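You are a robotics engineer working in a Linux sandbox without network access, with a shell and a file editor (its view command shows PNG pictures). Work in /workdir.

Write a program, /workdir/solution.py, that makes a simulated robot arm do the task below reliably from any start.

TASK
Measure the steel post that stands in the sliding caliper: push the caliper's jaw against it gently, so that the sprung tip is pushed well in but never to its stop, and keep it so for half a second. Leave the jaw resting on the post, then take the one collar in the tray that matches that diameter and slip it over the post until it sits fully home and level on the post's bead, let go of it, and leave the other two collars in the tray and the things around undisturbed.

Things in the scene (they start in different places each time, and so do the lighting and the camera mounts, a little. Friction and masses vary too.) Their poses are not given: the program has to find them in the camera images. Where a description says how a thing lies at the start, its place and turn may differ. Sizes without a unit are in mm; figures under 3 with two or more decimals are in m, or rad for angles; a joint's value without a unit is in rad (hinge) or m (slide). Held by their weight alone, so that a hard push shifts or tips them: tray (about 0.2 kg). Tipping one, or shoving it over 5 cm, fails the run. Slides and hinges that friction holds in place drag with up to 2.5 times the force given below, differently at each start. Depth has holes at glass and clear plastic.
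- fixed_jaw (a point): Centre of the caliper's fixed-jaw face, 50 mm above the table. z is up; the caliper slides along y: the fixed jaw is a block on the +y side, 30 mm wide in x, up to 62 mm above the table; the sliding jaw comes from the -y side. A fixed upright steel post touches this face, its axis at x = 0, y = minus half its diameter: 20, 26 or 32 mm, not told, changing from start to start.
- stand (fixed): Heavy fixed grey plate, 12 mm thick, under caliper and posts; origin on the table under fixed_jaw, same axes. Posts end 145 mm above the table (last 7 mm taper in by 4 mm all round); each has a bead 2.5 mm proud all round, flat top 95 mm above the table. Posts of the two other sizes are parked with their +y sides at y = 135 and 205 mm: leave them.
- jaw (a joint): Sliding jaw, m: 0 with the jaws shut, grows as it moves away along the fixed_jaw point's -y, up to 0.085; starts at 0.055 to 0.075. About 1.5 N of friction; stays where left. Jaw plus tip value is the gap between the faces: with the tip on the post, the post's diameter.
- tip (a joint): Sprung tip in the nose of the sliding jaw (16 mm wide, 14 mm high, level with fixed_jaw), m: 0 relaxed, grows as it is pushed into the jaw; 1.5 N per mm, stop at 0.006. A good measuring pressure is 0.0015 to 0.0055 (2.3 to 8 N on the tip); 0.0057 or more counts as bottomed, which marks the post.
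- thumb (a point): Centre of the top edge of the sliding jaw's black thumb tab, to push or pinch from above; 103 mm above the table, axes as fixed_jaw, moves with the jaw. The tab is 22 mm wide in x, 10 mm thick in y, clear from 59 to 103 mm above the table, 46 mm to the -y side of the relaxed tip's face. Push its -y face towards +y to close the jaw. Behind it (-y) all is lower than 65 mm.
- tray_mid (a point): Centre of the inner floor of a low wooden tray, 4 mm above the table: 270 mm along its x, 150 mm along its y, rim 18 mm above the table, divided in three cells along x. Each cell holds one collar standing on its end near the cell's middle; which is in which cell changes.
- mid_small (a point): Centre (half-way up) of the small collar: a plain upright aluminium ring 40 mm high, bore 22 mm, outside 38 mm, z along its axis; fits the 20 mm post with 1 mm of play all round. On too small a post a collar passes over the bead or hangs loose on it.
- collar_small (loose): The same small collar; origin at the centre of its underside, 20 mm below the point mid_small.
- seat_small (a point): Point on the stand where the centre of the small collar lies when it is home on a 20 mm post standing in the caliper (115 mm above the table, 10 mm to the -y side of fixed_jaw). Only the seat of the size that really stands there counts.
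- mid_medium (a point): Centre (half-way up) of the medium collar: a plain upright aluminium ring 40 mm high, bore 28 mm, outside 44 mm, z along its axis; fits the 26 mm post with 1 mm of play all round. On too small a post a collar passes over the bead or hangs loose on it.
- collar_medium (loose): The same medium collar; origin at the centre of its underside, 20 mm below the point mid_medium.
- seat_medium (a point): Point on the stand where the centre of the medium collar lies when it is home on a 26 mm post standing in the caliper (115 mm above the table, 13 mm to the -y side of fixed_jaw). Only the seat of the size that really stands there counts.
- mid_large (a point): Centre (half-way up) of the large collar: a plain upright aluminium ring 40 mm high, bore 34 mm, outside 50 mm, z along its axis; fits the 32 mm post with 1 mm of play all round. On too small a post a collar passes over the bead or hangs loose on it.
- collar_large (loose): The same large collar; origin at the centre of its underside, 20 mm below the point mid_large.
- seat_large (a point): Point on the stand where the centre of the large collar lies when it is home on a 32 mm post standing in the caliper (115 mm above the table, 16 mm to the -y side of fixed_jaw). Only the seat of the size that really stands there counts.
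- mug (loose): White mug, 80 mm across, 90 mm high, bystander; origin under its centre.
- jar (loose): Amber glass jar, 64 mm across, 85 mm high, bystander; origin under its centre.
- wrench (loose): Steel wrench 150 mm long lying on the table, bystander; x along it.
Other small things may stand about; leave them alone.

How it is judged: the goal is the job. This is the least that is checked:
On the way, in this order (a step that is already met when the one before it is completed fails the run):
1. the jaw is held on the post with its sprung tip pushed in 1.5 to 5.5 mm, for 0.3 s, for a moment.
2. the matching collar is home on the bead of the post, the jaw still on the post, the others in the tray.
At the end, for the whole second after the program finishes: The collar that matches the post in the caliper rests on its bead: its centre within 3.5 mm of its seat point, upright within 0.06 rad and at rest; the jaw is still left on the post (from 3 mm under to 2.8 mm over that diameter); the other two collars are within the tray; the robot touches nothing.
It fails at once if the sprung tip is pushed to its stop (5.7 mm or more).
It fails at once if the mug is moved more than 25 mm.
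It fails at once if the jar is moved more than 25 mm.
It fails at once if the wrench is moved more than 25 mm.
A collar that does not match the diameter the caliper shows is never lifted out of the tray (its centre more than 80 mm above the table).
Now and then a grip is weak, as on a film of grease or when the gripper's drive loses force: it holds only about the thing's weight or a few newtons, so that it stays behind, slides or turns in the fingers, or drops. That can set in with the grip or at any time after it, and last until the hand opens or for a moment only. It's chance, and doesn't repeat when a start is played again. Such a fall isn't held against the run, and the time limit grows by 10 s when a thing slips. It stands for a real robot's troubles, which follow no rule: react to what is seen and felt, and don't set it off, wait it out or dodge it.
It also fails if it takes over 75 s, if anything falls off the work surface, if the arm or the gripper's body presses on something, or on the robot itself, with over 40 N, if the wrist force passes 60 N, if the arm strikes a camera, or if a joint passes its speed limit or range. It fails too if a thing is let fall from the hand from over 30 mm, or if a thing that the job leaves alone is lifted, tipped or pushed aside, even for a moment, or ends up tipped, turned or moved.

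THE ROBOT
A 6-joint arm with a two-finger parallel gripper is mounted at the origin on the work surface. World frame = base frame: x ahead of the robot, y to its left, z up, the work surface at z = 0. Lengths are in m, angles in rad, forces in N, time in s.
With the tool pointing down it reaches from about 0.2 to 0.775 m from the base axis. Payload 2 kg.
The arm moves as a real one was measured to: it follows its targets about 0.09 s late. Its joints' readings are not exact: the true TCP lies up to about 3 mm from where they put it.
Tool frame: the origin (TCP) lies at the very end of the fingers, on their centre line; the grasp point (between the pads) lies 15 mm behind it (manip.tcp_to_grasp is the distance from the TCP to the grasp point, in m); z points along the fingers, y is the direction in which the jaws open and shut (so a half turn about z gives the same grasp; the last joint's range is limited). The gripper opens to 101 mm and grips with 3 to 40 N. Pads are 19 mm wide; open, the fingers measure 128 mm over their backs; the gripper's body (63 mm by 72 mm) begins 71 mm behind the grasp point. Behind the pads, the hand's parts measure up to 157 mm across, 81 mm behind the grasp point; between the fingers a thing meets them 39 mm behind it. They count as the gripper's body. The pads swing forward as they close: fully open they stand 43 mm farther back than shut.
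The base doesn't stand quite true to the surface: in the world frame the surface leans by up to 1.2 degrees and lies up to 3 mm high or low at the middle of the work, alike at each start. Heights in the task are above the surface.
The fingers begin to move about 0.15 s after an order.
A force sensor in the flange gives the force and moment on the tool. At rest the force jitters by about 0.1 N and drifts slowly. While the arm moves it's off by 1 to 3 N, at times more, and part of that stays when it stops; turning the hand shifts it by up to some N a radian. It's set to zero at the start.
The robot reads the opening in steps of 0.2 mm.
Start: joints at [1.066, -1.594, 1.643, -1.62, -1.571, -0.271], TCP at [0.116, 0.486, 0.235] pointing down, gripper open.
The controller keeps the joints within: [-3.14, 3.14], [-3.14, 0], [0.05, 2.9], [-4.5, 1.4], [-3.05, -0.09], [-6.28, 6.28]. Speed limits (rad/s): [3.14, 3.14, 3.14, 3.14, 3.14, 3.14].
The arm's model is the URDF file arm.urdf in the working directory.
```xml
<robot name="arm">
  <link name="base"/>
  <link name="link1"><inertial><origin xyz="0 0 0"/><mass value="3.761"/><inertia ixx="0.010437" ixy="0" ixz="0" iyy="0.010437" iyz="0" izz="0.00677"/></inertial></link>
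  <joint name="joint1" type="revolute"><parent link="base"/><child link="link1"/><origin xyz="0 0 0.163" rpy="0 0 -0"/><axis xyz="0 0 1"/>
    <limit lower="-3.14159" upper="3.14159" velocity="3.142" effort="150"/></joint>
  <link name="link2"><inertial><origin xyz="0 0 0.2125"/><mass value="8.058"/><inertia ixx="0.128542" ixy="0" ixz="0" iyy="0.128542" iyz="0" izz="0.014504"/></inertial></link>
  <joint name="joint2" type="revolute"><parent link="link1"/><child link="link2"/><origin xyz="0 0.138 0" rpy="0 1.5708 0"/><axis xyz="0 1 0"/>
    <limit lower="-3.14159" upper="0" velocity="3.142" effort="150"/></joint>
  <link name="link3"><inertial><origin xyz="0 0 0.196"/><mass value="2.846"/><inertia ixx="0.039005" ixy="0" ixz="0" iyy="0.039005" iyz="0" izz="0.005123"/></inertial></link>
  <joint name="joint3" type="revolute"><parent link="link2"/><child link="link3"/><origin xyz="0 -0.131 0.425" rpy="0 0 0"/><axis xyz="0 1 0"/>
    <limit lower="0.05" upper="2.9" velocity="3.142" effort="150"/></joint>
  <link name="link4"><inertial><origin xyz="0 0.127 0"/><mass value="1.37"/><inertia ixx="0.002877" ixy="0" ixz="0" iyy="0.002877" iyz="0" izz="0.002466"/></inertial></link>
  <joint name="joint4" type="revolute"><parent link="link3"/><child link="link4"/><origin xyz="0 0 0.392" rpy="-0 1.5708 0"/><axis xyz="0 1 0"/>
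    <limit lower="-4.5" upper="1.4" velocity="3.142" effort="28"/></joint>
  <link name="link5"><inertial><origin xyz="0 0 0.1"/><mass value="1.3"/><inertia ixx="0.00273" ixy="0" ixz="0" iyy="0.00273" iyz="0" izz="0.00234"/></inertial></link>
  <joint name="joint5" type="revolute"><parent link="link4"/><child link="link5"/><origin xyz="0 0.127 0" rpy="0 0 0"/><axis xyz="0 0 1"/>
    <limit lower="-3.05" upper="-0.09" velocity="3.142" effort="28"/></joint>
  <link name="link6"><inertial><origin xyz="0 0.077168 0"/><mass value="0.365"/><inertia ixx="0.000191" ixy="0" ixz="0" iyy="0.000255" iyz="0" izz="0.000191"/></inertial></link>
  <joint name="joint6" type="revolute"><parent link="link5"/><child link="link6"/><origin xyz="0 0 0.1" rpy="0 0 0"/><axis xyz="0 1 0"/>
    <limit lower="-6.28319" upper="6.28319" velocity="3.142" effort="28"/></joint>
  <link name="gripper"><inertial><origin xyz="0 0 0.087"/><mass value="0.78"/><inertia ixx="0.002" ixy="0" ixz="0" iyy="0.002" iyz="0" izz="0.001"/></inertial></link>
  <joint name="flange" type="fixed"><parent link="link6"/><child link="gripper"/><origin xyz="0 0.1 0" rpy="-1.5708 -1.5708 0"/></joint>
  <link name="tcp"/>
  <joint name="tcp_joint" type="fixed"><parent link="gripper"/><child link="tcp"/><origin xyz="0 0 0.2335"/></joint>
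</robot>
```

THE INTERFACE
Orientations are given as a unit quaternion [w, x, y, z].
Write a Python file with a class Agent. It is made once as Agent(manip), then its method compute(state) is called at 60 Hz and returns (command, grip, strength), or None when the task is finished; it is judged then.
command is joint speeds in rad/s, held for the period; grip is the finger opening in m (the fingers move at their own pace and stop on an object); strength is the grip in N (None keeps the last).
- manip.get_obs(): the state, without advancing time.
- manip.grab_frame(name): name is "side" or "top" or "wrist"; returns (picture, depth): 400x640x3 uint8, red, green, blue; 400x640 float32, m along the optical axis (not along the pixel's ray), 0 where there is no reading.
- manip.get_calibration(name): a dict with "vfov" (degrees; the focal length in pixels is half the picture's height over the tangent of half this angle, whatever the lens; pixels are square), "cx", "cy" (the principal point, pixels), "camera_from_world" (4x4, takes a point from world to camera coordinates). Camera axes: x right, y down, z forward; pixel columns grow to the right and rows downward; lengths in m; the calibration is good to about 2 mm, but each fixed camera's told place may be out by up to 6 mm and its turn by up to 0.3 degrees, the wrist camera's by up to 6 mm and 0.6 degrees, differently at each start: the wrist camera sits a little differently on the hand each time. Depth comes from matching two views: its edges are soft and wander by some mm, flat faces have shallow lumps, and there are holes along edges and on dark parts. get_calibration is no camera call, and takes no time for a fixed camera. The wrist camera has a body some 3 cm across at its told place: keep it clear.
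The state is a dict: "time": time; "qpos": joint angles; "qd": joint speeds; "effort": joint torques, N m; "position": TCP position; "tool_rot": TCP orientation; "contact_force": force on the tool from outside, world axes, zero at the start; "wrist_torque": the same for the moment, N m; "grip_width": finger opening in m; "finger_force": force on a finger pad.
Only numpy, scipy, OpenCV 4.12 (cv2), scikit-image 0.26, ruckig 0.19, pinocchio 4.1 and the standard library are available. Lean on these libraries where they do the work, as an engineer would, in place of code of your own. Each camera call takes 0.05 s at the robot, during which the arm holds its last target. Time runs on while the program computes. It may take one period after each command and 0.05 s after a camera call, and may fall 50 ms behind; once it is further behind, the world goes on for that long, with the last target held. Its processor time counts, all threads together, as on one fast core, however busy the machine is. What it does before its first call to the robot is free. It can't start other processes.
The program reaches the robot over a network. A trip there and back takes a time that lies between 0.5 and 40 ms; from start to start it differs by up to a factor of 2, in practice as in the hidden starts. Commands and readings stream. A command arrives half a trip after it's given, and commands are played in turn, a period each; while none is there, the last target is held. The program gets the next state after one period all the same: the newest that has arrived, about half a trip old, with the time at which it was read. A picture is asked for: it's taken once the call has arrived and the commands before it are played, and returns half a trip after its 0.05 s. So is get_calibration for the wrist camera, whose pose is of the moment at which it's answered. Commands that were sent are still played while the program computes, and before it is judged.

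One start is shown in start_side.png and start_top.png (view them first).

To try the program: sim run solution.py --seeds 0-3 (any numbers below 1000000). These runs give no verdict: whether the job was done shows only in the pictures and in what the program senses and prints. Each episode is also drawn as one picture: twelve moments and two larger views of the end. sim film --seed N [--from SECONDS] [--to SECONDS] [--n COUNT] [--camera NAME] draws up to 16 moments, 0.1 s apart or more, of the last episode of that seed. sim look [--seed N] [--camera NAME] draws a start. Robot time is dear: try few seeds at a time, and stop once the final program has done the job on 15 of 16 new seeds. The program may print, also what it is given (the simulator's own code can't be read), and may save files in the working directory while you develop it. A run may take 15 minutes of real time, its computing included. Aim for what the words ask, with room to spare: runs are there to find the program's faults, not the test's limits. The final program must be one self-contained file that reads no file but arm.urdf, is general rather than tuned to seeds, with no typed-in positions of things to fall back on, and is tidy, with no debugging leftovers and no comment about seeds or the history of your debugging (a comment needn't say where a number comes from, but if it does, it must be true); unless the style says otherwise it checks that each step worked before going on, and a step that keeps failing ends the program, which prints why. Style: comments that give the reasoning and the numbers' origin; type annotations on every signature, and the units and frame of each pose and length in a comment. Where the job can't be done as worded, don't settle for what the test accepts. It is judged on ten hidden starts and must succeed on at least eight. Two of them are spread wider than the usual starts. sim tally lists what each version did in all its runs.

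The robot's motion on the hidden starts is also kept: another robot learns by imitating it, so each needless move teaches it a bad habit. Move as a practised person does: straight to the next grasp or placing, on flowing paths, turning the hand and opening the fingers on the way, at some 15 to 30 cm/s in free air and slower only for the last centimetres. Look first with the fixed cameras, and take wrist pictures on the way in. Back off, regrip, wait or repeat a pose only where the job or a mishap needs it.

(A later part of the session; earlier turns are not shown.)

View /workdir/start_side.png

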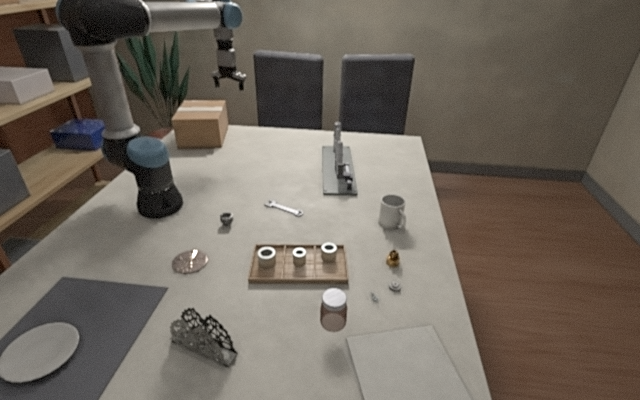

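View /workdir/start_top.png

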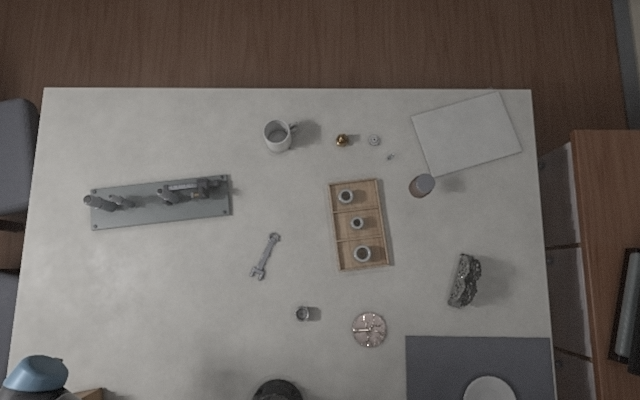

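```bash
cd /workdir; cat > solution.py <<'E'
"""Measure the post with the caliper, then slip the matching collar over it.

The fixed cameras give the table, the stand and the collars to about a centimetre. The wrist
camera, calibrated against the fingers it sees, refines each target on the way in, and the
force sensor ends each contact move.

Units are m, rad, N and s. Frames:
  world  the robot's base frame.
  table  the world frame levelled on the work surface (z = 0 on it). Everything is in this
         frame unless a comment names another.
  tool   origin at the TCP, z along the fingers, y across the jaws; the camera is on its +x side.
  stand  table axes turned so that +y closes the jaw, origin on the axis of the measured post.
A hand pose is [x, y, z, yaw, pitch]: the TCP in the table frame, the heading of tool x, and a
turn about tool y (0 points straight down; positive swings the fingertips along the heading).
"""
from __future__ import annotations

import itertools
from dataclasses import dataclass
from typing import Any, Generator

import cv2
import numpy as np
import pinocchio as pin
import ruckig
from scipy import ndimage
from scipy.optimize import least_squares
from scipy.spatial.transform import Rotation

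Array = np.ndarray
Steps = Generator[None, None, Any]  # a piece of the job; it yields once per control period

DT = 1 / 60  # s, control period
LAG = 0.12  # s, the arm's 0.09 s of lag plus a typical network trip

# Sizes from the task description (m; heights are above the table).
DIAMETERS = (0.020, 0.026, 0.032)
POST_TOP = 0.145
BEAD_TOP = 0.095
PARKED_SIDES = (0.135, 0.205)  # +y sides of the parked posts, from the fixed jaw's face
TAB_TOP = 0.103
TAB_TO_TIP = 0.046  # centre of the thumb tab to the relaxed tip's face
TAB_HALF = 0.005  # half the tab's thickness
TIP_RATE = 1500.0  # N/m
JAW_DRAG = (1.5, 3.75)  # N, nominal friction and 2.5 times that
COLLAR_HALF = 0.020  # half a collar's height
COLLAR_WALL = 0.008
COLLAR_EXTRA = 0.009  # a collar's outer radius less its post's radius
CELL = 0.090  # pitch of the tray's cells
PAD_HALF = 0.0095  # half a pad's width, along tool x
FINGER = 0.0135  # a finger's thickness along tool y: (128 - 101) / 2 mm
REACH = (0.2, 0.775)  # from the base axis

# Choices.
PRESS = 0.0035  # m, the middle of the good range of 1.5 to 5.5 mm
ARM_RATE = 11000.0  # N/m; the TCP was measured to give 0.7 mm under a push of 7.6 N
HOLD_TIME = 0.6  # s, the half second asked for and a little to spare
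PUSH_HEIGHT = 0.087  # m; fingertips 16 mm down the tab and 22 mm above what is behind it
TIPS_PAST_MID = 0.007  # m beyond the collar's centre: 27 mm of it between the pads
CARRY_GAP = 0.025  # m over the post: even a collar that has slid to the pads' end clears it
GRIP_FORCE = 30.0  # N
FREE_SPEED = 0.26  # m/s, across
LIFT_SPEED = 0.17  # m/s, up and down; 0.31 m/s where the two overlap
TURN_RADIUS = 0.2  # m/rad; weighs turns against travel, giving 1.3 rad/s at FREE_SPEED
UP = np.array([0.0, 0.0, 1.0])


class JobFailed(Exception):
    """The job cannot go on; the message says why."""


class Mishap(Exception):
    """A step went wrong in a way that another try can mend."""


# ---------------------------------------------------------------------------- geometry

def hand_rotation(yaw: float, pitch: float) -> Array:
    """Table-from-tool rotation matrix of a hand pose."""
    return pin.rpy.rpyToMatrix(np.pi, -pitch, yaw)


def transform(frame: pin.SE3, points: Array) -> Array:
    """Apply a rigid transform to points (N x 3, m)."""
    return points @ frame.rotation.T + frame.translation


def turn_to_up(normal: Array) -> Array:
    """The smallest rotation that takes a direction to +z."""
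    return Rotation.align_vectors(UP, normal)[0].as_matrix()


def wrap(angle: float) -> float:
    """The same angle within -pi..pi."""
    return (angle + np.pi) % (2 * np.pi) - np.pi


def pad_setback(width: float) -> float:
    """How far (m) the fingertips stand behind the TCP at an opening (m).

    The pads swing on an arc; this one passes through the given 43 mm at 101 mm of opening.
    """
    link, shut = 0.055, 0.0032  # m: the arc's radius, and its sideways offset when shut
    return float(np.sqrt(link**2 - shut**2) - np.sqrt(link**2 - (shut + width / 2) ** 2))


def hand_outline(width: float) -> Array:
    """Points (tool frame, m) on the underside of the hand at an opening (m)."""
    tips, half = -pad_setback(width), width / 2
    slabs = [  # x range, |y| range, z
        ((-PAD_HALF, PAD_HALF), (half, half + FINGER), tips),
        ((-0.012, 0.012), (0.0, half + 0.032), tips - 0.040),  # finger links
        ((-0.036, 0.036), (0.0, 0.079), -0.090),  # body
        ((0.070, 0.120), (0.0, 0.035), -0.155),  # camera
    ]
    return np.array([(x, side * y, z) for xs, ys, z in slabs for x in np.linspace(*xs, 4)
                     for y in np.linspace(*ys, 5) for side in (-1, 1)])


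# -------------------------------------------------------------------------- perception

@dataclass
class Collar:
    """Pose of a collar in the frame of the points it was fitted to."""
    centre: Array  # m
    axis: Array  # unit vector; either way along it, since both ends are alike


@dataclass
class Stand:
    """The caliper, located by the post that stands in it."""
    post: Array  # m, table x and y of the post's axis
    yaw: float  # rad, heading of the stand's x axis
    floor: float = 0.0  # m, the z at which the arm's own readings put the surface here

    @property
    def closing(self) -> Array:
        """Unit vector (table x, y) along which the jaw closes."""
        return np.array([-np.sin(self.yaw), np.cos(self.yaw)])

    def local(self, points: Array) -> Array:
        """Table-frame points (N x 3, m) in the stand frame."""
        return (points - [*self.post, 0.0]) @ pin.rpy.rpyToMatrix(0.0, 0.0, self.yaw)


@dataclass
class View:
    """One wrist picture."""
    in_tool: Array  # N x 3, m, tool frame
    points: Array  # the same points in the table frame, z being height above the seen surface
    floor: float  # m, the z at which the arm's own readings put that surface


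def camera_points(depth: Array, calibration: dict, step: int) -> tuple[Array, Array]:
    """Every step-th pixel as a point (H x W x 3, m, camera frame), and which are valid."""
    depth = cv2.medianBlur(depth, 3)
    # Soft edges leave points floating between near and far surfaces: drop steps over 4 cm.
    jump = cv2.morphologyEx(depth, cv2.MORPH_GRADIENT, np.ones((3, 3), np.uint8))
    focal = depth.shape[0] / 2 / np.tan(np.radians(calibration["vfov"]) / 2)
    row, col = np.ogrid[:depth.shape[0]:step, :depth.shape[1]:step]
    z = depth[::step, ::step]
    points = np.dstack([(col - calibration["cx"]) / focal * z,
                        (row - calibration["cy"]) / focal * z, z])
    return points, (z > 0) & (jump[::step, ::step] < 0.04)


def thin(points: Array, count: int) -> Array:
    """About `count` of the points, evenly picked."""
    return points[::max(1, len(points) // count)]


def in_reach(points: Array) -> Array:
    """Mask of the points (... x 3, m) that lie over the work area, with 5 cm to spare."""
    radius = np.hypot(points[..., 0], points[..., 1])
    return (radius > REACH[0]) & (radius < REACH[1] + 0.05)


def fit_surface(points: Array) -> Array:
    """The work surface as z = a x + b y + c, in the points' frame; returns [a, b, c]."""
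    points = thin(points[np.abs(points[:, 2]) < 0.03], 6000)
    design = np.c_[points[:, :2], np.ones(len(points))]
    keep = np.ones(len(points), bool)
    for band in (0.012, 0.008, 0.005, 0.005, 0.004):  # m; narrowing it sheds the flat things
        if keep.sum() < 200:
            raise JobFailed("the work surface is not in view")
        plane = np.linalg.lstsq(design[keep], points[keep, 2], rcond=None)[0]
        keep = np.abs(design @ plane - points[:, 2]) < band
    return plane


def blobs(points: Array, mask: Array, least: int) -> list[Array]:
    """The points of each connected patch of an image mask that has at least `least` pixels."""
    labels, _ = ndimage.label(mask, np.ones((3, 3)))
    patches = [points[box][labels[box] == i]
               for i, box in enumerate(ndimage.find_objects(labels), 1)]
    return [patch for patch in patches if len(patch) >= least]


def find_stand(points: Array, valid: Array) -> Stand:
    """Find the row of three posts in the top camera's point image (table frame)."""
    tops = []
    for patch in blobs(points, valid & (points[..., 2] > POST_TOP - 0.02), 5):
        height = np.percentile(patch[:, 2], 90)
        if abs(height - POST_TOP) < 0.015:
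            tops.append(patch[patch[:, 2] > height - 0.008, :2].mean(0))
    best, best_error = None, 0.025  # m; the unknown radii alone shift the axes by up to 6 mm
    for post, near, far in itertools.permutations(tops, 3):
        along = (far - post) / np.linalg.norm(far - post)
        error = sum(np.linalg.norm(post + side * along - seen)
                    for side, seen in zip(PARKED_SIDES, (near, far)))
        if error < best_error:
            best, best_error = Stand(post, np.arctan2(-along[0], along[1])), error
    if best is None:
        raise Mishap("the top camera does not show the stand's three posts")
    return best


def find_collars(points: Array, valid: Array) -> Array:
    """Centres (3 x 2, m) of the small, medium and large collar in the top camera's image."""
    rings = []
    for patch in blobs(points, valid & (points[..., 2] > 0.027), 30):  # above the tray's rim
        centre = patch[:, :2].mean(0)
        radius = np.linalg.norm(patch[:, :2] - centre, axis=1).mean()
        if 0.034 < np.percentile(patch[:, 2], 90) < 0.054 and 0.011 < radius < 0.025:
            rings.append((radius, centre))
    mid_wall = np.array(DIAMETERS) / 2 + COLLAR_EXTRA - COLLAR_WALL / 2
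    best, best_error = None, 0.1  # m; each collar stands up to 2 cm off its cell's middle
    for row in itertools.combinations(sorted(rings, key=lambda ring: ring[0]), 3):
        radii, centres = (np.array(column) for column in zip(*row))
        gaps = sorted(np.linalg.norm(a - b) for a, b in itertools.combinations(centres, 2))
        error = np.abs(np.array(gaps) - [CELL, CELL, 2 * CELL]).sum()
        error += 5 * np.abs(radii - mid_wall).sum()
        if error < best_error:
            best, best_error = centres, error
    if best is None:
        raise Mishap("the top camera does not show the three collars")
    return best


def finger_offset(points: Array, width: float) -> Array:
    """Shift (tool frame, m) that puts the open fingers, as seen, where they really are."""
    tips = -pad_setback(width)
    seen = []
    for side in (-1, 1):
        y = side * points[:, 1] - width / 2
        finger = points[(np.abs(points[:, 0]) < 0.025) & (y > -0.012) & (y < FINGER + 0.012)
                        & (np.abs(points[:, 2] - tips) < 0.018)]
        if len(finger) < 100:
            raise JobFailed("the wrist camera does not show the fingers")
        # The finger's flank faces the camera and has most of the points.
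        flank = finger[np.abs(finger[:, 0] - np.percentile(finger[:, 0], 75)) < 0.0015]
        end = np.percentile(flank[:, 2], 99)
        edges = np.percentile(flank[flank[:, 2] > end - 0.012, 1], [3, 97])
        seen.append([np.median(flank[:, 0]), edges.mean(), end])
    # Soft edges were measured to take about 2 mm off the flank's far end.
    return np.array([PAD_HALF, 0.0, tips - 0.002]) - np.mean(seen, axis=0)


def fit_post(view: View, near: Array, radius: float | None = None) -> tuple[Array, float]:
    """Axis (table x, y) and radius (m) of the post within 2 cm of `near`; radius if known."""
    z = view.points[:, 2]
    # The plain shaft: between the bead and the taper, and between the jaws and the bead.
    shaft = view.points[((z > 0.105) & (z < 0.136)) | ((z > 0.066) & (z < 0.076)), :2]
    shaft = thin(shaft[np.linalg.norm(shaft - near, axis=1) < 0.036], 600)
    if len(shaft) < 40:
        raise Mishap("the wrist camera does not show the post")

    def misfit(circle: Array) -> Array:
        return np.linalg.norm(shaft - circle[:2], axis=1) - (radius or circle[2])

    # Only the near side shows, so a coarse search keeps the fit from landing in front of it.
    steps = np.arange(-0.021, 0.022, 0.003)
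    starts = near + np.array(list(itertools.product(steps, steps)))
    spread = np.linalg.norm(thin(shaft, 100) - starts[:, None], axis=2) - (radius or DIAMETERS[1] / 2)
    start = starts[np.minimum(np.abs(spread), 0.004).sum(1).argmin()]
    fit = least_squares(misfit, start if radius else [*start, DIAMETERS[1] / 2],
                        loss="cauchy", f_scale=0.0006, x_scale=0.001, max_nfev=20)
    if np.mean(np.abs(fit.fun) < 0.0015) < 0.6:
        raise Mishap("what the wrist camera shows is not the post")
    return fit.x[:2], radius or float(fit.x[2])


def find_tab(points: Array, stand: Stand) -> float:
    """Stand-frame y (m) of the centre of the thumb tab."""
    x, y, z = stand.local(points).T
    # With the jaw anywhere from the post to wide open; blur lowers the tab's top in far views.
    tab = y[(np.abs(x) < 0.02) & (y < -0.04) & (y > -0.14)
            & (z > TAB_TOP - 0.02) & (z < TAB_TOP + 0.006)]
    if len(tab) < 5:
        raise Mishap("the thumb tab is not in view")
    return float(np.percentile(tab, [10, 90]).mean())


def find_fixed_jaw(view: View, stand: Stand, radius: float) -> float:
    """Stand-frame y (m) of the fixed jaw's face, where it shows beside a post of this radius."""
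    x, y, z = stand.local(view.points).T
    face = y[(x > 0.005) & (x < 0.015) & (z > 0.02) & (z < 0.058) & (y > 0.004) & (y < 0.024)
             & (np.hypot(x, y) > radius + 0.002)]
    if len(face) < 15:
        raise Mishap("the fixed jaw's face is not in view")
    return float(np.median(face))


def collar_misfit(points: Array, centres: Array, axes: Array, radius: float) -> Array:
    """Signed distances (K x N, m) from N points to collars of an outer radius in K poses."""
    along = axes @ points.T - np.sum(centres * axes, axis=1)[:, None]
    squared = (np.sum(points**2, axis=1) - 2 * centres @ points.T
               + np.sum(centres**2, axis=1)[:, None])
    across = np.sqrt(np.maximum(squared - along**2, 0.0))
    wall = np.abs(across - radius + COLLAR_WALL / 2) - COLLAR_WALL / 2
    end = np.abs(along) - COLLAR_HALF
    return np.maximum(wall, end)


def fit_collar(points: Array, centres: Array, axes: Array, radius: float) -> Collar | None:
    """Fit a collar of this outer radius (m), from the best pairing of trial centres and axes.

    The radius is fitted too, so that a collar of another size gives None like any other thing.
    """
    if len(points) < 100:
        return None
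    centres, axes = np.repeat(centres, len(axes), axis=0), np.tile(axes, (len(centres), 1))
    cost = np.minimum(np.abs(collar_misfit(thin(points, 120), centres, axes, radius)), 0.004)
    best = cost.sum(1).argmin()
    points, basis = thin(points, 600), turn_to_up(axes[best])

    def axis_of(fit: Array) -> Array:
        axis = np.array([fit[3], fit[4], COLLAR_HALF]) @ basis  # leans in m, like the rest
        return axis / np.linalg.norm(axis)

    def misfit(fit: Array) -> Array:
        return collar_misfit(points, fit[None, :3], axis_of(fit)[None], fit[5])[0]

    fit = least_squares(misfit, [*centres[best], 0.0, 0.0, radius],
                        loss="cauchy", f_scale=0.0007, x_scale=0.001, max_nfev=15)
    close = fit.fun[fit.fun < 0.005]  # farther points belong to its neighbours
    if (len(close) < len(points) / 2 or np.mean(np.abs(close) < 0.0015) < 0.75
            or abs(fit.x[5] - radius) > 0.0015):  # the sizes are 3 mm apart in radius
        return None
    return Collar(fit.x[:3], axis_of(fit.x))


def fit_loose_collar(view: View, near: Array, radius: float) -> Collar | None:
    """The collar standing or lying within 2 cm of `near` (table x, y), in the table frame."""
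    z = view.points[:, 2]
    points = view.points[(z > 0.021) & (z < 0.068)]  # above the tray's rim
    points = points[np.linalg.norm(points[:, :2] - near, axis=1) < radius + 0.022]
    steps = np.arange(-0.02, 0.021, 0.004)
    turns = np.arange(0.0, np.pi, np.pi / 10)
    lying = np.c_[np.cos(turns), np.sin(turns), np.zeros_like(turns)]
    for axes, mid in ((UP[None], COLLAR_HALF), (lying, radius)):
        # It rests on the table, the tray's floor or the stand's plate.
        centres = np.array(list(itertools.product(steps, steps, (0.0, 0.004, 0.012))))
        collar = fit_collar(points, centres + [*near, mid], axes, radius)
        if collar is not None:
            return collar
    return None


def fit_held_collar(view: View, radius: float) -> Collar | None:
    """The collar between the pads, in the tool frame, however it has slid or turned there."""
    x, y, z = view.in_tool.T
    points = view.in_tool[(np.abs(y) < radius - 0.004) & (np.hypot(x, z + 0.005) < 0.045)
                          & (view.points[:, 2] > POST_TOP + 0.004)]
    centres = np.array(list(itertools.product(
        np.arange(-0.012, 0.013, 0.004), [0.0], np.arange(-0.024, 0.017, 0.004))))
    tilts = np.arange(-np.pi / 2, np.pi / 2, np.pi / 16)
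    axes = np.c_[np.sin(tilts), np.zeros_like(tilts), np.cos(tilts)]
    return fit_collar(points, centres, axes, radius)


class HeightMap:
    """Heights (m) of the things on the table, grown by 8 mm all round for the camera's error."""

    STEP = 0.004  # m a cell
    SIZE = 450  # cells each way, centred on the base

    def __init__(self, points: Array) -> None:
        self.shift = np.zeros(2)  # m, from where the top camera puts a thing to where the arm does
        self.grid = np.zeros((self.SIZE, self.SIZE), np.float32)
        # Anything above 0.2 m in the work area is the arm itself.
        points = points[in_reach(points) & (points[:, 2] > 0.008) & (points[:, 2] < 0.2)]
        np.maximum.at(self.grid, self.cells(points), points[:, 2].astype(np.float32))
        self.grid = cv2.dilate(self.grid, cv2.getStructuringElement(cv2.MORPH_ELLIPSE, (5, 5)))

    def cells(self, points: Array) -> tuple[Array, Array]:
        """Grid indices under points (... x 2 or 3, m)."""
        index = np.rint((points[..., :2] - self.shift) / self.STEP).astype(int) + self.SIZE // 2
        index = np.clip(index, 0, self.SIZE - 1)
        return index[..., 0], index[..., 1]

    def paint(self, centre: Array, radius: float, height: float) -> None:
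        """Set a disc (table x, y and radius, m) to a height (m)."""
        row, col = self.cells(centre)
        cv2.circle(self.grid, (int(col), int(row)), round(radius / self.STEP), height, -1)

    def lowest(self, pose: Array, outline: Array) -> float:
        """TCP height (m) at which an outline (tool frame) lowered in this pose first touches."""
        points = outline @ hand_rotation(*pose[3:]).T + [*pose[:2], 0.0]
        return float(np.max(self.grid[self.cells(points)] - points[:, 2]))

    def newcomer(self, points: Array) -> Array | None:
        """Middle (table x, y) of the largest collar-sized thing that is not on the map."""
        z = points[:, 2]
        points = points[in_reach(points) & (z < 0.068)
                        & (z > np.maximum(self.grid[self.cells(points)] + 0.012, 0.025))]
        new = np.zeros(self.grid.shape, np.uint8)
        new[self.cells(points)] = 1
        new = cv2.morphologyEx(new, cv2.MORPH_CLOSE, np.ones((3, 3), np.uint8))
        _, _, stats, middles = cv2.connectedComponentsWithStats(new)
        area = stats[:, cv2.CC_STAT_AREA] * self.STEP**2
        area[area > 0.003] = 0.0  # m2; the largest collar covers 0.002, the smallest 0.0008
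        if area.max() < 0.0005:
            return None
        return (middles[area.argmax()][::-1] - self.SIZE // 2) * self.STEP + self.shift


# ------------------------------------------------------------------------------ motion

class Arm:
    """Kinematics of the arm, for hand poses in the table frame."""

    # rad, the controller's joint ranges less 0.05
    LOWER = np.array([-3.14, -3.14, 0.05, -4.5, -3.05, -6.28]) + 0.05
    UPPER = np.array([3.14, 0.0, 2.9, 1.4, -0.09, 6.28]) - 0.05

    def __init__(self) -> None:
        self.model = pin.buildModelFromUrdf("arm.urdf")
        self.data = self.model.createData()
        self.tcp = self.model.getFrameId("tcp")
        self.table_from_world = pin.SE3.Identity()

    def tool_frame(self, joints: Array) -> pin.SE3:
        """Table-from-tool transform at these joint angles."""
        pin.framesForwardKinematics(self.model, self.data, joints)
        return self.table_from_world * self.data.oMf[self.tcp]

    def solve(self, pose: Array, joints: Array) -> Array | None:
        """Joint angles for a hand pose near the given ones; None if it is out of reach."""
        goal = self.table_from_world.actInv(pin.SE3(hand_rotation(*pose[3:]), pose[:3]))
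        for _ in range(12):
            jacobian = pin.computeFrameJacobian(self.model, self.data, joints, self.tcp, pin.LOCAL)
            error = pin.log6(pin.updateFramePlacement(self.model, self.data, self.tcp).actInv(goal))
            if np.linalg.norm(error.vector) < 1e-6:
                return joints if np.all((joints > self.LOWER) & (joints < self.UPPER)) else None
            joints = joints + np.linalg.lstsq(jacobian, error.vector, rcond=1e-3)[0]
        return None

    def can_follow(self, poses: Array, joints: Array) -> bool:
        """Whether the arm can pass through these hand poses without locking its elbow."""
        for pose in poses:
            joints = self.solve(pose, joints)
            if joints is None or joints[2] < 0.3:
                return False
        return True


class Path:
    """The commanded hand pose, as a sum of straight jerk-limited strokes.

    A stroke that starts before the last has ended rounds the corner between them, and a
    correction from a picture is just one more stroke, so the hand need not stop for either.
    """

    WEIGHTS = np.array([1.0, 1.0, 1.0, TURN_RADIUS, TURN_RADIUS])

    def __init__(self, pose: Array) -> None:
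        self.pose = pose.copy()  # commanded now
        self.goal = pose.copy()  # where the strokes under way will end
        self.velocity = np.zeros(5)  # of the pose, per s
        self.clock = 0.0  # s
        self.strokes: list[tuple[float, Array, ruckig.Trajectory]] = []  # start, direction, law

    @property
    def time_left(self) -> float:
        """Time (s) until the last stroke ends."""
        return max((start + law.duration - self.clock for start, _, law in self.strokes), default=0)

    def _begin(self, direction: Array, ends: ruckig.InputParameter) -> None:
        ends.max_acceleration, ends.max_jerk = [0.9], [6.0]  # m/s2, m/s3: a tenth of g at most
        law = ruckig.Trajectory(1)
        ruckig.Ruckig(1).calculate(ends, law)
        self.strokes.append((self.clock, direction, law))
        self.goal = self.goal + direction * law.at_time(law.duration)[0][0]

    def head_for(self, goal: Array, speed: float) -> None:
        """Add the stroke from the present goal to a new one, at up to `speed` (m/s)."""
        length = np.linalg.norm((goal - self.goal) * self.WEIGHTS)
        if length > 1e-6:
            ends = ruckig.InputParameter(1)
            ends.target_position, ends.max_velocity = [length], [speed]
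            self._begin((goal - self.goal) / length, ends)

    def head_for_height(self, z: float, speed: float) -> None:
        """Add a vertical stroke to TCP height z (m)."""
        self.head_for(np.r_[self.goal[:2], z, self.goal[3:]], speed)

    def nudge(self, step: Array) -> None:
        """Shift the TCP by a small step (x, y, z in m) in the coming period."""
        self.goal[:3] += step

    def brake(self) -> None:
        """Drop all strokes and come to rest along the present direction."""
        self.strokes, self.goal = [], self.pose.copy()
        speed = np.linalg.norm(self.velocity * self.WEIGHTS)
        if speed > 1e-6:
            ends = ruckig.InputParameter(1)
            ends.control_interface = ruckig.ControlInterface.Velocity
            ends.current_velocity = [speed]
            self._begin(self.velocity / speed, ends)

    def advance(self) -> None:
        """Move on by one period."""
        self.clock += DT
        self.strokes = [s for s in self.strokes if self.clock < s[0] + s[2].duration]
        pose = self.goal.copy()
        for start, direction, law in self.strokes:
            pose -= direction * (law.at_time(law.duration)[0][0]
                                 - law.at_time(self.clock - start)[0][0])
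        self.velocity, self.pose = (pose - self.pose) / DT, pose


def approach_speed(distance: float, slow: float, fast: float) -> float:
    """Speed (m/s) from which braking at 0.15 m/s2 leaves `slow` after `distance` (m)."""
    return min(fast, float(np.sqrt(slow**2 + 2 * 0.15 * max(distance, 0.0))))


# --------------------------------------------------------------------------------- job

class Agent:
    """Runs the job as one coroutine that steers the path and the fingers."""

    def __init__(self, manip: Any) -> None:
        self.manip = manip
        self.arm = Arm()
        self.job = self.do_job()
        self.state: dict = {}
        self.forces: list[Array] = []  # N, world axes (within a degree of the table's), by period
        self.grip = 0.101  # m, ordered opening
        self.holding = False  # whether the fingers should now be on the collar
        self.drag = float(np.mean(JAW_DRAG))  # N, the jaw's friction, until it has been felt
        # Set by survey():
        self.joints: Array  # rad, commanded
        self.path: Path
        self.lookout: Array  # the hand pose at the start, out of the fixed cameras' way
        self.tool_from_camera: pin.SE3
        self.lens: dict  # the wrist camera's calibration
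        self.stand: Stand
        self.collars: Array  # m, table x and y by size, as the top camera puts them
        self.map: HeightMap
        # Set by do_job():
        self.diameter: float  # m, of the post
        self.radius: float  # m, outside of the matching collar

    def compute(self, state: dict) -> tuple[Array, float, float] | None:
        """One control period: joint speeds (rad/s), opening (m) and grip force (N)."""
        self.state = state
        self.forces.append(np.asarray(state["contact_force"]))
        try:
            next(self.job)
            self.path.advance()
            joints = self.arm.solve(self.path.pose, self.joints)
            if joints is None:
                raise JobFailed("the path leaves the arm's reach")
        except StopIteration:
            return None
        except JobFailed as failure:
            print(f"Stopped: {failure}")
            return None
        speeds = (joints - self.joints) / DT
        speeds /= max(1.0, np.abs(speeds).max() / 2.5)  # rad/s, under the limit of 3.14
        self.joints = self.joints + speeds * DT
        return speeds, self.grip, GRIP_FORCE

    # ---- senses

    def tcp(self) -> Array:
        """The TCP (table frame, m) by the newest reading."""
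        return self.arm.table_from_world.act(np.asarray(self.state["position"]))

    def force(self, periods: int) -> Array:
        """Force on the tool (N), as the median of the last few readings."""
        return np.median(self.forces[-periods:], axis=0)

    def fixed_view(self, name: str) -> tuple[Array, Array]:
        """A fixed camera's point image (H x W x 3, m, world frame) and its valid pixels."""
        calibration = self.manip.get_calibration(name)
        points, valid = camera_points(self.manip.grab_frame(name)[1], calibration, 1)
        return transform(pin.SE3(np.array(calibration["camera_from_world"])).inverse(), points), valid

    def look(self) -> View:
        """Take a wrist picture. The hand may be moving, though best only up or down."""
        before = self.state
        depth = self.manip.grab_frame("wrist")[1]
        after = self.manip.get_obs()
        # The picture is taken 0.05 s before the reading that comes back with it.
        share = np.clip(1 - 0.05 / max(after["time"] - before["time"], 0.05), 0.0, 1.0)
        tool = self.arm.tool_frame(before["qpos"] + share * (after["qpos"] - before["qpos"]))
        points, valid = camera_points(depth, self.lens, 2)
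        in_tool = transform(self.tool_from_camera, points[valid])
        points = transform(tool, in_tool)
        # Heights count from the surface as seen, which cancels the arm's and the timing's error.
        plane = fit_surface(points)
        floor = float(plane @ [*tool.translation[:2], 1.0])
        return View(in_tool, points - floor * UP, floor)

    # ---- waiting and moving

    def tick(self) -> Steps:
        """Let one period pass. Fingers that close past the collar's size have lost it."""
        yield
        if self.holding and self.state["grip_width"] < 2 * self.radius - 0.006:
            self.holding = False
            raise Mishap("the collar slipped out of the fingers")

    def wait(self, seconds: float) -> Steps:
        """Let time pass."""
        for _ in range(round(seconds / DT)):
            yield from self.tick()

    def follow(self, early: float = 0.0) -> Steps:
        """Follow the path until `early` s before its end."""
        while self.path.time_left > early:
            yield from self.tick()

    def descend(self, goal: Array, speed: float) -> Steps:
        """Come down to a hand pose; on meeting something, go back up and report it."""
        free = self.force(10)
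        self.path.head_for(goal, speed)
        while self.path.time_left > 0:
            yield from self.tick()
            if np.linalg.norm(self.force(3) - free) > 12.0:  # N, well over the error in motion
                height = self.tcp()[2] + 0.03
                self.path.brake()
                self.path.head_for_height(height, LIFT_SPEED)
                yield from self.follow()
                raise Mishap("the hand met something on its way down")

    def travel(self, goal: Array, width: float | None = None) -> Steps:
        """Arch over the things on the way to a hand pose, or to above it if they are higher.

        The fingers go to `width` (m) once the hand is clear. Returns with the stroke across
        still under way, so that the caller can blend the next one into it.
        """
        outline = hand_outline(self.grip if width is None else width)
        if self.holding:  # the collar's underside, just beyond the TCP
            outline = np.vstack([outline, list(itertools.product(
                (-self.radius, 0.0, self.radius), (-self.radius, self.radius), [0.012]))])
        route = np.linspace(self.path.goal, goal, 30)
        safe = np.array([self.map.lowest(pose, outline) for pose in route]) + 0.015
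        top = max(goal[2], safe.max())
        if top > self.path.goal[2]:
            # The hand climbs at over half its speed across, which this slope stays under.
            run = np.linalg.norm((route - route[0])[:, :2], axis=1)
            clear = min(np.max(safe - 0.5 * run), top - 0.002)
            self.path.head_for_height(top, LIFT_SPEED)
            while self.path.pose[2] < clear:
                yield from self.tick()
        self.path.head_for(np.r_[goal[:2], top, goal[3:]], FREE_SPEED)
        if width is not None:
            yield from self.wait(0.1)
            self.grip = width

    # ---- the job

    def do_job(self) -> Steps:
        """Measure, fetch, seat and check; mend what goes wrong a few times before giving up."""
        self.survey()
        self.diameter = yield from self.measure()
        self.radius = self.diameter / 2 + COLLAR_EXTRA
        place = self.collars[DIAMETERS.index(self.diameter)] + self.map.shift
        self.map.paint(place, self.radius + 0.014, 0.008)  # the one thing that is no obstacle
        for _ in range(5):
            try:
                if place is None:
                    place = yield from self.search()
                held = yield from self.pick(place)
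                yield from self.fit_on_post(held)
            except Mishap as mishap:
                print(f"Mishap: {mishap}")
                self.path.brake()
                yield from self.follow()
            if self.holding:
                yield from self.put_back(place)
            view = yield from self.withdraw()
            if self.is_home(view):
                break
            place = self.map.newcomer(view.points)
        else:
            raise JobFailed("the collar is still not home after five tries")
        if not self.jaw_on_post(view):
            print("Mishap: the jaw has come off the post")
            yield from self.measure()
            if not self.jaw_on_post((yield from self.withdraw())):
                raise JobFailed("the jaw does not stay on the post")
        print(f"Done: the collar is home on the {1000 * self.diameter:.0f} mm post")

    def survey(self) -> None:
        """Find the surface, the stand and the collars, and calibrate the wrist camera."""
        self.joints = np.array(self.state["qpos"])
        side, side_valid = self.fixed_view("side")
        for _ in range(3):
            top, valid = self.fixed_view("top")
            # The cameras' tilts are out independently, so their mean is the better normal.
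            plane = fit_surface(top[valid & in_reach(top)])
            slope = (plane + fit_surface(side[side_valid & in_reach(side)]))[:2] / 2
            level = turn_to_up(np.r_[-slope, 1.0])
            self.arm.table_from_world = pin.SE3(level, -plane[2] * UP)
            top = transform(pin.SE3(turn_to_up(np.r_[-plane[:2], 1.0]), -plane[2] * UP), top)
            valid &= in_reach(top)
            try:
                self.stand, self.collars = find_stand(top, valid), find_collars(top, valid)
                self.tab = find_tab(top[valid], self.stand)
                break
            except Mishap as mishap:
                print(f"Mishap: {mishap}")
        else:
            raise JobFailed("the scene was not recognised in three pictures")
        self.map = HeightMap(top[valid])

        tool = self.arm.tool_frame(self.joints)
        self.lookout = np.r_[tool.translation, np.arctan2(*tool.rotation[1::-1, 0]), 0.0]
        self.path = Path(self.lookout)

        # The wrist camera's told tilt is set right on the surface, its place on the fingers.
        self.lens = self.manip.get_calibration("wrist")
        told = self.arm.table_from_world * pin.SE3(np.array(self.lens["camera_from_world"])).inverse()
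        points, valid = camera_points(self.manip.grab_frame("wrist")[1], self.lens, 1)
        points = points[valid]
        tilt = turn_to_up(np.r_[-fit_surface(transform(told, points))[:2], 1.0])
        self.tool_from_camera = tool.actInv(pin.SE3(tilt @ told.rotation, told.translation))
        self.tool_from_camera.translation += finger_offset(
            transform(self.tool_from_camera, points), self.state["grip_width"])

    def measure(self) -> Steps:
        """Close the caliper on the post and leave it there; returns the diameter (m)."""
        for _ in range(3):
            try:
                seen = yield from self.reach_tab()
                try:
                    gap = yield from self.press(seen)
                finally:
                    # Eased off, so that the tip's spring cannot throw the jaw back.
                    self.path.head_for(self.path.goal - np.r_[0.006 * self.stand.closing, 0, 0, 0], 0.015)
                yield from self.follow(0.1)
                diameter = min(DIAMETERS, key=lambda size: abs(size - gap))
                print(f"Caliper reads {1000 * gap:.1f} mm; the camera sees {2000 * seen:.1f} mm")
                if max(abs(gap - diameter), abs(2 * seen - diameter)) < 0.003:  # half a size
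                    return diameter
                raise Mishap("the caliper and the camera disagree")
            except Mishap as mishap:
                print(f"Mishap: {mishap}")
                yield from self.follow()
        raise JobFailed("the post could not be measured in three tries")

    def pushing_pose(self, y: float, height: float) -> Array:
        """Hand pose on the caliper's line at stand-frame y and a height (m), jaws along it."""
        stand = self.stand
        return np.r_[stand.post + y * stand.closing, stand.floor + height, stand.yaw, 0.0]

    def reach_tab(self) -> Steps:
        """Bring the shut fingers down behind the tab; returns the post's radius (m) as seen."""
        behind = TAB_HALF + FINGER + 0.010  # m from the tab's centre: 10 mm of air
        yield from self.travel(self.pushing_pose(self.tab - behind, POST_TOP + 0.03), 0.0)
        yield from self.follow(0.3)
        self.path.head_for_height(self.stand.floor + TAB_TOP + 0.04, 0.08)
        yield from self.wait(0.3)
        view = self.look()  # from here the camera's wide side still takes in the post
        post, radius = fit_post(view, self.stand.post)
        self.map.shift += post - self.stand.post
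        self.stand.post, self.stand.floor = post, view.floor
        self.tab = find_tab(view.points, self.stand)
        # The correction is done before the fingertips pass the tab's top.
        self.path.head_for(self.pushing_pose(self.tab - behind, self.path.goal[2] - view.floor), 0.1)
        yield from self.descend(self.pushing_pose(self.tab - behind, PUSH_HEIGHT), 0.1)
        return radius

    def press(self, radius: float) -> Steps:
        """Push the tab until the tip is well in and hold it; returns the caliper's gap (m).

        The force is flat while the jaw slides and climbs at the tip's rate once it is on the
        post, so the excess over the flat part tells how far the tip is in.
        """
        closing, origin = self.stand.closing, self.stand.post
        finger_to_tip = FINGER + TAB_HALF + TAB_TO_TIP
        on_tab, on_post = self.tab - TAB_HALF - FINGER, -radius - finger_to_tip  # TCP y, by sight
        ys, pushes, speed = [], [], 0.0  # m in the stand frame, N, m/s
        free = flat = float(-self.force(6)[:2] @ closing)
        depth = 0.0
        while depth < 0.0015:
            ordered = (self.path.goal[:2] - origin) @ closing
            if ordered > on_post + 0.0055:
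                raise Mishap("the post was not felt where it was seen")
            speed = min(speed + 0.4 * DT, approach_speed(on_post - 0.002 - ordered, 0.009, 0.06))
            self.path.nudge(np.r_[closing * speed * DT, 0.0])
            yield from self.tick()
            ys.append((self.tcp()[:2] - origin) @ closing)
            pushes.append(-self.forces[-1][:2] @ closing)
            y, push = np.array(ys), np.array(pushes)
            if y[-1] < on_tab - 0.003:
                free = float(np.median(push[-10:]))
            sliding = push[(y > on_tab + 0.003) & (y < on_post - 0.002)][-20:]
            if len(sliding) >= 8:
                self.drag = float(np.median(sliding)) - free
            flat = free + self.drag
            if y[-1] > on_post - 0.002:
                depth = (push[-4:].mean() - flat) / TIP_RATE
            elif np.median(push[-3:]) - free > JAW_DRAG[1] + 4.0:
                raise Mishap("the jaw was stopped short of the post")
        touch = np.mean(ys[-4:]) - depth  # TCP y at which the tip met the post
        target = touch + PRESS + (self.drag + PRESS * TIP_RATE) / ARM_RATE
        for _ in range(3):
            self.path.head_for(self.pushing_pose(target, PUSH_HEIGHT), 0.009)
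            yield from self.follow()
            yield from self.wait(LAG + HOLD_TIME / 2)
            view = self.look()  # the hand is still and the post close: the best view of it
            yield from self.wait(HOLD_TIME / 2)
            depth = (-self.force(round(HOLD_TIME / DT))[:2] @ closing - flat) / TIP_RATE
            if abs(depth - PRESS) < 0.0012:
                break
            # Force and travel disagree; split the difference, which is safe if either is right.
            target += np.clip((PRESS - depth) / 2, -0.002, 0.001)
        else:
            raise Mishap("the measuring pressure did not settle")
        tip = self.tcp()[:2] + (finger_to_tip - depth) * closing
        self.stand.post, radius = fit_post(view, origin)
        self.stand.floor = view.floor
        self.tab = -radius - TAB_TO_TIP
        print(f"Tip held {1000 * depth:.1f} mm in, against {self.drag:.1f} N of jaw friction")
        # The slider has moved: block its whole track on the map, and the tab where it now is.
        for y in np.arange(-0.14, -0.04, 0.01):
            for x in (0.0, 0.035):
                self.map.paint(origin + y * closing + x * np.array([closing[1], -closing[0]]), 0.02, 0.065)
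        self.map.paint(origin + self.tab * closing, 0.018, TAB_TOP)
        return find_fixed_jaw(view, self.stand, radius) - (tip - self.stand.post) @ closing

    def plan_grasp(self, collar: Collar, floor: float) -> Array:
        """The clear, reachable hand pose that takes a collar with the least turning."""
        if abs(collar.axis[2]) > 0.9:
            # Any yaw takes a standing collar, and the stand's saves turning later; but the jaws
            # should close within 0.6 rad of across the tray, where its cells are long.
            row = np.linalg.svd(self.collars - self.collars.mean(0))[2][0]
            skew = wrap(2 * (self.stand.yaw - np.arctan2(row[1], row[0]))) / 2
            yaw = self.stand.yaw - skew + np.clip(skew, -0.6, 0.6)
            turns = [(yaw + turn, 0.0) for turn in sorted(np.arange(-1.5, 1.6, 0.25), key=abs)]
        else:
            # A lying one is taken at a slant, so that the opposite slant stands it up.
            heading = np.arctan2(collar.axis[1], collar.axis[0])
            yaws = [self.stand.yaw + wrap(heading + turn - self.stand.yaw) for turn in (0, np.pi)]
            turns = [(yaw, pitch) for pitch in (-0.75, 0.75, -0.5, 0.5) for yaw in yaws]
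        outline = np.vstack([hand_outline(2 * self.radius + spare) for spare in (0.0, 0.022)])
        reach = TIPS_PAST_MID + pad_setback(2 * self.radius)
        for yaw, pitch in turns:
            tcp = collar.centre + floor * UP + reach * hand_rotation(yaw, pitch)[:, 2]
            pose = np.r_[tcp, yaw, pitch]
            above = pose + [0.0, 0.0, 0.1, 0.0, 0.0]
            route = np.vstack([np.linspace(self.path.goal, above, 12), pose])
            # The map's noise and growth stand in for a margin.
            if (self.map.lowest(pose, outline) < pose[2] - floor + 0.004
                    and self.arm.can_follow(route, self.joints)):
                return pose
        raise JobFailed("the collar is where the hand cannot take it")

    def pick(self, place: Array) -> Steps:
        """Grip the collar that is near `place` (table x, y); returns its pose in the tool frame."""
        width = 2 * self.radius + 0.022  # m; 11 mm of air on each side
        hover = 0.115  # m; the whole collar shows beyond the fingers
        guess = Collar(np.r_[place, COLLAR_HALF + 0.004], UP)
        pose = self.plan_grasp(guess, self.stand.floor)
        yield from self.travel(np.r_[pose[:2], hover, pose[3:]], width)
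        yield from self.follow(0.3)
        self.path.head_for_height(self.path.goal[2] - 0.03, 0.08)
        yield from self.wait(0.3)
        view = self.look()
        collar = fit_loose_collar(view, place, self.radius)
        if collar is None:
            raise Mishap("the matching collar is not where it was expected")
        pose = self.plan_grasp(collar, view.floor)
        if np.abs(pose - self.path.goal)[3:].max() > 0.1:  # it needs another turn: make it up here
            yield from self.travel(np.r_[pose[:2], hover, pose[3:]])
            yield from self.follow(0.2)
        self.path.head_for(np.r_[pose[:2], self.path.goal[2], pose[3:]], 0.1)
        yield from self.descend(pose, 0.12)

        self.grip = 0.0  # the fingers' delay of 0.15 s covers the arm's lag
        firm = 0
        for _ in range(round(1.0 / DT)):
            yield from self.tick()
            firm = firm + 1 if self.state["finger_force"] > GRIP_FORCE / 2 else 0
            if firm == 3:
                break
        else:
            raise Mishap("the grip is weak")
        # The opening reads about 1.2 mm under a collar's size; the next size is 6 mm off.
        if abs(self.state["grip_width"] + 0.001 - 2 * self.radius) > 0.003:
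            raise Mishap("the fingers closed on something other than the matching collar")
        self.holding = True
        rotation = hand_rotation(*pose[3:])
        return Collar(np.array([0.0, 0.0, -TIPS_PAST_MID - pad_setback(2 * self.radius)]),
                      UP * -1 @ rotation if abs(collar.axis[2]) > 0.9 else collar.axis @ rotation)

    def upright_pose(self, held: Collar, xy: Array, bottom: float) -> Array:
        """Hand pose that holds a collar (tool frame) upright over xy, underside at z = bottom."""
        pitch = -np.arctan(held.axis[0] / held.axis[2])
        if abs(pitch) < 0.03:  # rad; within the fit's noise, and the bore's play takes 0.05
            pitch = 0.0
        yaw = self.stand.yaw
        if pitch < -0.3:  # the wrist would lean away from the base and out of reach: face about
            yaw += np.pi * (1 if self.path.goal[3] > yaw else -1)
        tcp = np.r_[xy, bottom + COLLAR_HALF] - hand_rotation(yaw, pitch) @ held.centre
        return np.r_[tcp, yaw, pitch]

    def fit_on_post(self, held: Collar) -> Steps:
        """Carry the collar (pose in the tool frame) to the post and lower it onto the bead."""
        stand = self.stand
        for _ in range(4):
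            height = stand.floor + POST_TOP + CARRY_GAP
            pose = self.upright_pose(held, stand.post, height)
            if abs(pose[4]) > 0.1:  # a slanting hand hides the post from above: look from beside
                pose[:2] -= 0.07 * stand.closing
            yield from self.travel(pose)
            yield from self.follow()
            if abs(pose[4]) > 0.1:
                yield from self.wait(2 * LAG)
            view = self.look()
            held = fit_held_collar(view, self.radius)
            if held is None or abs(held.axis[1]) > 0.1 or abs(held.axis[2]) < 0.4:
                raise Mishap("the collar sits badly in the fingers")
            if abs(self.upright_pose(held, stand.post, height)[4] - pose[4]) > 0.1:
                print("Mishap: the collar has turned in the fingers")
                continue
            post, floor = stand.post, stand.floor
            if abs(pose[4]) > 0.1:  # the arm's errors differ in this posture
                post, floor = fit_post(view, post, self.diameter / 2)[0], view.floor
                yield from self.travel(self.upright_pose(held, post, height))
                yield from self.follow(0.2)
            self.path.head_for(self.upright_pose(held, post, floor + POST_TOP + CARRY_GAP), 0.05)
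            if (yield from self.lower_onto_bead(self.upright_pose(held, post, floor)[2])):
                self.holding = False
                return
            print("Mishap: the collar caught on the post")
            self.path.head_for_height(pose[2], 0.08)
            yield from self.follow(0.2)
        raise Mishap("the collar does not go over the post")

    def lower_onto_bead(self, zero: float) -> Steps:
        """Lower the collar, yielding sideways; returns whether it got down the post.

        `zero` is the TCP z (m) at which the collar's underside would be on the table.
        """
        free, speed, stalled = self.force(10), 0.0, 0
        while True:
            bottom = self.path.pose[2] - zero  # m, as commanded
            if self.tcp()[2] - zero > POST_TOP + 0.002:
                free = self.force(10)
            force = self.force(3) - free
            # Slow where it can meet something: on the taper and at the bead.
            limit = approach_speed(bottom - BEAD_TOP - 0.002, 0.008, 0.07)
            if bottom > POST_TOP - 0.009:
                limit = approach_speed(bottom - POST_TOP - 0.001, 0.02, 0.09)
            speed = min(speed + 0.4 * DT, limit * np.clip(1 - (force[2] - 1.5) / 4.0, 0.0, 1.0))
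            # 0.5 mm/s per N beyond the noise; with ARM_RATE and LAG, more would oscillate.
            side = np.linalg.norm(force[:2])
            give = 0.0005 * max(side - 1.5, 0.0) * force[:2] / max(side, 1e-6)
            self.path.nudge(np.r_[give, -speed] * DT)
            yield from self.tick()
            # A collar that slides in the fingers gives no push back, hence the end by travel.
            if (bottom < BEAD_TOP + 0.002 and force[2] > 2.5) or bottom < BEAD_TOP - 0.002:
                return True
            stalled = stalled + 1 if speed < 0.002 else 0
            if stalled * DT > 0.7:
                # Half on the post, what stops it is the bead: it has slid down in the fingers.
                return bottom < BEAD_TOP + 0.025

    def put_back(self, place: Array) -> Steps:
        """Set a badly held collar down by touch where it was taken (table x, y)."""
        try:
            yield from self.travel(np.r_[place, 0.07, self.path.goal[3:]])
            yield from self.follow()
            self.path.head_for_height(0.07, LIFT_SPEED)
            yield from self.follow()
            free = self.force(10)
            while self.force(3)[2] - free[2] < 3.0 and self.path.goal[2] > self.stand.floor + 0.006:
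                self.path.nudge(-0.02 * DT * UP)
                yield from self.tick()
        except Mishap as mishap:
            print(f"Mishap: {mishap}")
            self.path.brake()
            yield from self.follow()
        self.holding = False

    def withdraw(self) -> Steps:
        """Open the fingers, rise clear and return a picture of what is below."""
        self.grip = 2 * self.radius + 0.014  # m; 7 mm of air each side still clears the tab
        for _ in range(round(1.5 / DT)):
            if self.state["grip_width"] > self.grip - 0.010:
                break
            yield from self.tick()
        self.path.head_for_height(max(self.path.goal[2], self.stand.floor + POST_TOP + 0.02), LIFT_SPEED)
        yield from self.follow()
        yield from self.wait(LAG)
        return self.look()

    def is_home(self, view: View) -> bool:
        """Whether the picture shows the collar level on the bead of the measured post."""
        x, y, z = self.stand.local(view.points).T
        # The post's end stands in the bore; only what is outside it can be the collar.
        ring = (np.hypot(x, y) > self.diameter / 2 + 0.002) & (np.hypot(x, y) < self.radius + 0.005)
        seat = np.r_[self.stand.post, BEAD_TOP + COLLAR_HALF]
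        collar = fit_collar(view.points[ring & (z > BEAD_TOP + 0.002) & (z < POST_TOP)],
                            seat[None], UP[None], self.radius)
        # Sideways the post itself keeps it within 1 mm.
        return bool(collar is not None and abs(collar.centre[2] - seat[2]) < 0.0025
                    and np.linalg.norm(collar.axis[:2]) < 0.06)

    def jaw_on_post(self, view: View) -> bool:
        """Whether the picture shows the jaw still closed on the post."""
        try:
            self.tab = find_tab(view.points, self.stand)
        except Mishap as mishap:
            print(f"The jaw could not be checked: {mishap}")
            return True
        return -self.tab - TAB_TO_TIP - self.diameter / 2 < 0.002  # m of air at the tip

    def search(self) -> Steps:
        """Look for a collar that has got away; returns where it is (table x, y)."""
        for retreat in (False, True):
            if retreat:  # the arm itself may be hiding it
                yield from self.travel(self.lookout)
                yield from self.follow()
            yield from self.wait(0.5)  # s, for it to stop rolling
            for name in ("top", "side"):
                points, valid = self.fixed_view(name)
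                points = transform(self.arm.table_from_world, points[valid & in_reach(points)])
                points[:, 2] -= np.c_[points[:, :2], np.ones(len(points))] @ fit_surface(points)
                place = self.map.newcomer(points + [*self.map.shift, 0.0])
                if place is not None:
                    return place
        raise JobFailed("the collar is nowhere to be seen")
E
cat > dev/mk.py <<'E'
# builds dev/run.py = solution + recorder (+ optional injected fault)
import sys
src=open('/workdir/solution.py').read()
extra=open(sys.argv[1]).read() if len(sys.argv)>1 else ''
open('/workdir/dev/run.py','w').write(src+open('/workdir/dev/rec.py').read()+extra)
E
cat > dev/rec.py <<'E'

import pickle as _p, time as _t
_Base=Agent
class _M:
    def __init__(s,m): s.m=m;s.fr=[];s.tcp_to_grasp=m.tcp_to_grasp
    def get_obs(s):
        o=s.m.get_obs()
        if s.fr: s.fr[-1]['after']=o
        return o
    def get_calibration(s,n): return s.m.get_calibration(n)
    def grab_frame(s,n):
        r=s.m.grab_frame(n);s.fr.append(dict(name=n,rgb=r[0],depth=r[1],before=s.a.state));return r
class Agent(_Base):
    def __init__(s,m):
        mm=_M(m);mm.a=s;super().__init__(mm);s.log=[];s.views=[]
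    def look(s):
        v=super().look();s.views.append((s.state['time'],v,s.phase()));return v
    def phase(s):
        import inspect
        n=[f.function for f in inspect.stack(0)] if s.job.gi_running else []
        if n: return [x for x in n if x not in('phase','look','compute')][0]
        g=s.job;n=[]
        while g is not None: n.append(g.gi_code.co_name);g=g.gi_yieldfrom
        return '/'.join(n[1:])
    def hook(s,r): return r
    def compute(s,st):
        t=_t.process_time()
        try: r=super().compute(st)
        except Exception:
            import traceback;print(traceback.format_exc());r=None
        if r is not None:
            r=s.hook(r)
            s.log.append(dict(st,pose=s.path.pose.copy(),tcp=s.tcp(),ph=s.phase(),grip=s.grip,cpu=_t.process_time()-t))
        else:
            key='%03d_%03d'%tuple(np.abs(s.collars[0])*1e3) if hasattr(s,'collars') else 'x'
            print('key',key,'t',round(st['time'],2))
            keep={k:getattr(s,k,None) for k in('collars','diameter','radius','lens')}
            keep.update(post=s.stand.post,yaw=s.stand.yaw,floor=s.stand.floor,grid=s.map.grid,shift=s.map.shift,tfc=s.tool_from_camera.homogeneous,tfw=s.arm.table_from_world.homogeneous,cal={n:s.manip.get_calibration(n) for n in('top','side')})
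            _p.dump(dict(log=s.log,fr=s.manip.fr,views=[(t,v.in_tool.astype('f4'),v.points.astype('f4'),v.floor,p) for t,v,p in s.views],**keep),open(f'/workdir/data/r_{key}.pkl','wb'))
        return r
E
cat > dev/off.py <<'E'
import sys,os,time;sys.path.insert(0,'/workdir');os.chdir('/workdir')
from solution import *
sys.path.insert(0,'/workdir/dev');from util import load
print(np.abs(hand_rotation(.3,.4)-pin.rpy.rpyToMatrix(0,0,.3)@np.diag([1,-1,-1])@pin.rpy.rpyToMatrix(0,.4,0)).max(),pad_setback(.101),pad_setback(.044))
for k in range(8):
    d=load(k)
    class M:
        def grab_frame(s,n):return d[n][:2]
        def get_calibration(s,n):return d[n][2]
    a=Agent(M());t=time.process_time();a.compute(d['state']);t=time.process_time()-t
    print(k,round(t,2),a.stand,round(a.tab,3),a.collars.round(3).tolist(),(a.tool_from_camera.translation*1e3).round(1),a.path.goal.round(3))
E
OMP_NUM_THREADS=1 python3 dev/off.py
```

```text
2.220446049250313e-16 0.043019441901243176 0.006019613033082939
Stopped: the path leaves the arm's reach
0 0.1 Stand(post=array([0.48363545, 0.22919453]), yaw=np.float64(0.008832665130488823), floor=0.0) -0.088 [[0.499, -0.193], [0.578, -0.143], [0.413, -0.197]] [ 100.7    9.8 -171.1] [0.485 0.112 0.175 0.009 0.   ]
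Stopped: the path leaves the arm's reach
1 0.11 Stand(post=array([0.4981047 , 0.12388313]), yaw=np.float64(0.2346997286518092), floor=0.0) -0.09 [[0.364, -0.284], [0.535, -0.288], [0.441, -0.257]] [  99.4   16.3 -171.6] [0.526 0.009 0.175 0.235 0.   ]
Stopped: the path leaves the arm's reach
2 0.1 Stand(post=array([0.48930611, 0.21483695]), yaw=np.float64(0.10741919675696569), floor=0.0) -0.091 [[0.48, -0.158], [0.652, -0.126], [0.563, -0.144]] [ 102.    11.6 -172.1] [0.502 0.096 0.175 0.107 0.   ]
Stopped: the path leaves the arm's reach
3 0.08 Stand(post=array([0.51295297, 0.17852859]), yaw=np.float64(0.5248020470727689), floor=0.0) -0.092 [[0.461, -0.248], [0.555, -0.249], [0.638, -0.23]] [  97.3   11.5 -169.6] [0.574 0.074 0.175 0.525 0.   ]
Stopped: the path leaves the arm's reach
4 0.09 Stand(post=array([0.58646751, 0.1908608 ]), yaw=np.float64(0.11557740831718732), floor=0.0) -0.106 [[0.521, -0.119], [0.44, -0.162], [0.606, -0.103]] [  97.1   12.  -177.2] [0.602 0.058 0.175 0.116 0.   ]
Stopped: the path leaves the arm's reach
5 0.08 Stand(post=array([0.64529681, 0.21258111]), yaw=np.float64(0.03738996299681972), floor=0.0) -0.087 [[0.548, -0.25], [0.464, -0.219], [0.641, -0.231]] [  97.2    9.9 -168.5] [0.65  0.097 0.175 0.037 0.   ]
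Stopped: the path leaves the arm's reach
6 0.08 Stand(post=array([0.5015555 , 0.25244509]), yaw=np.float64(-0.34896302873867996), floor=0.0) -0.093 [[0.679, -0.187], [0.585, -0.206], [0.496, -0.182]] [  93.7   11.  -175.3] [ 0.46   0.139  0.175 -0.349  0.   ]
Stopped: the path leaves the arm's reach
7 0.07 Stand(post=array([0.5772386 , 0.27095627]), yaw=np.float64(-0.4139553099934987), floor=0.0) -0.095 [[0.478, -0.155], [0.394, -0.153], [0.574, -0.129]] [  97.2   14.  -170.7] [ 0.528  0.158  0.175 -0.414  0.   ]
```

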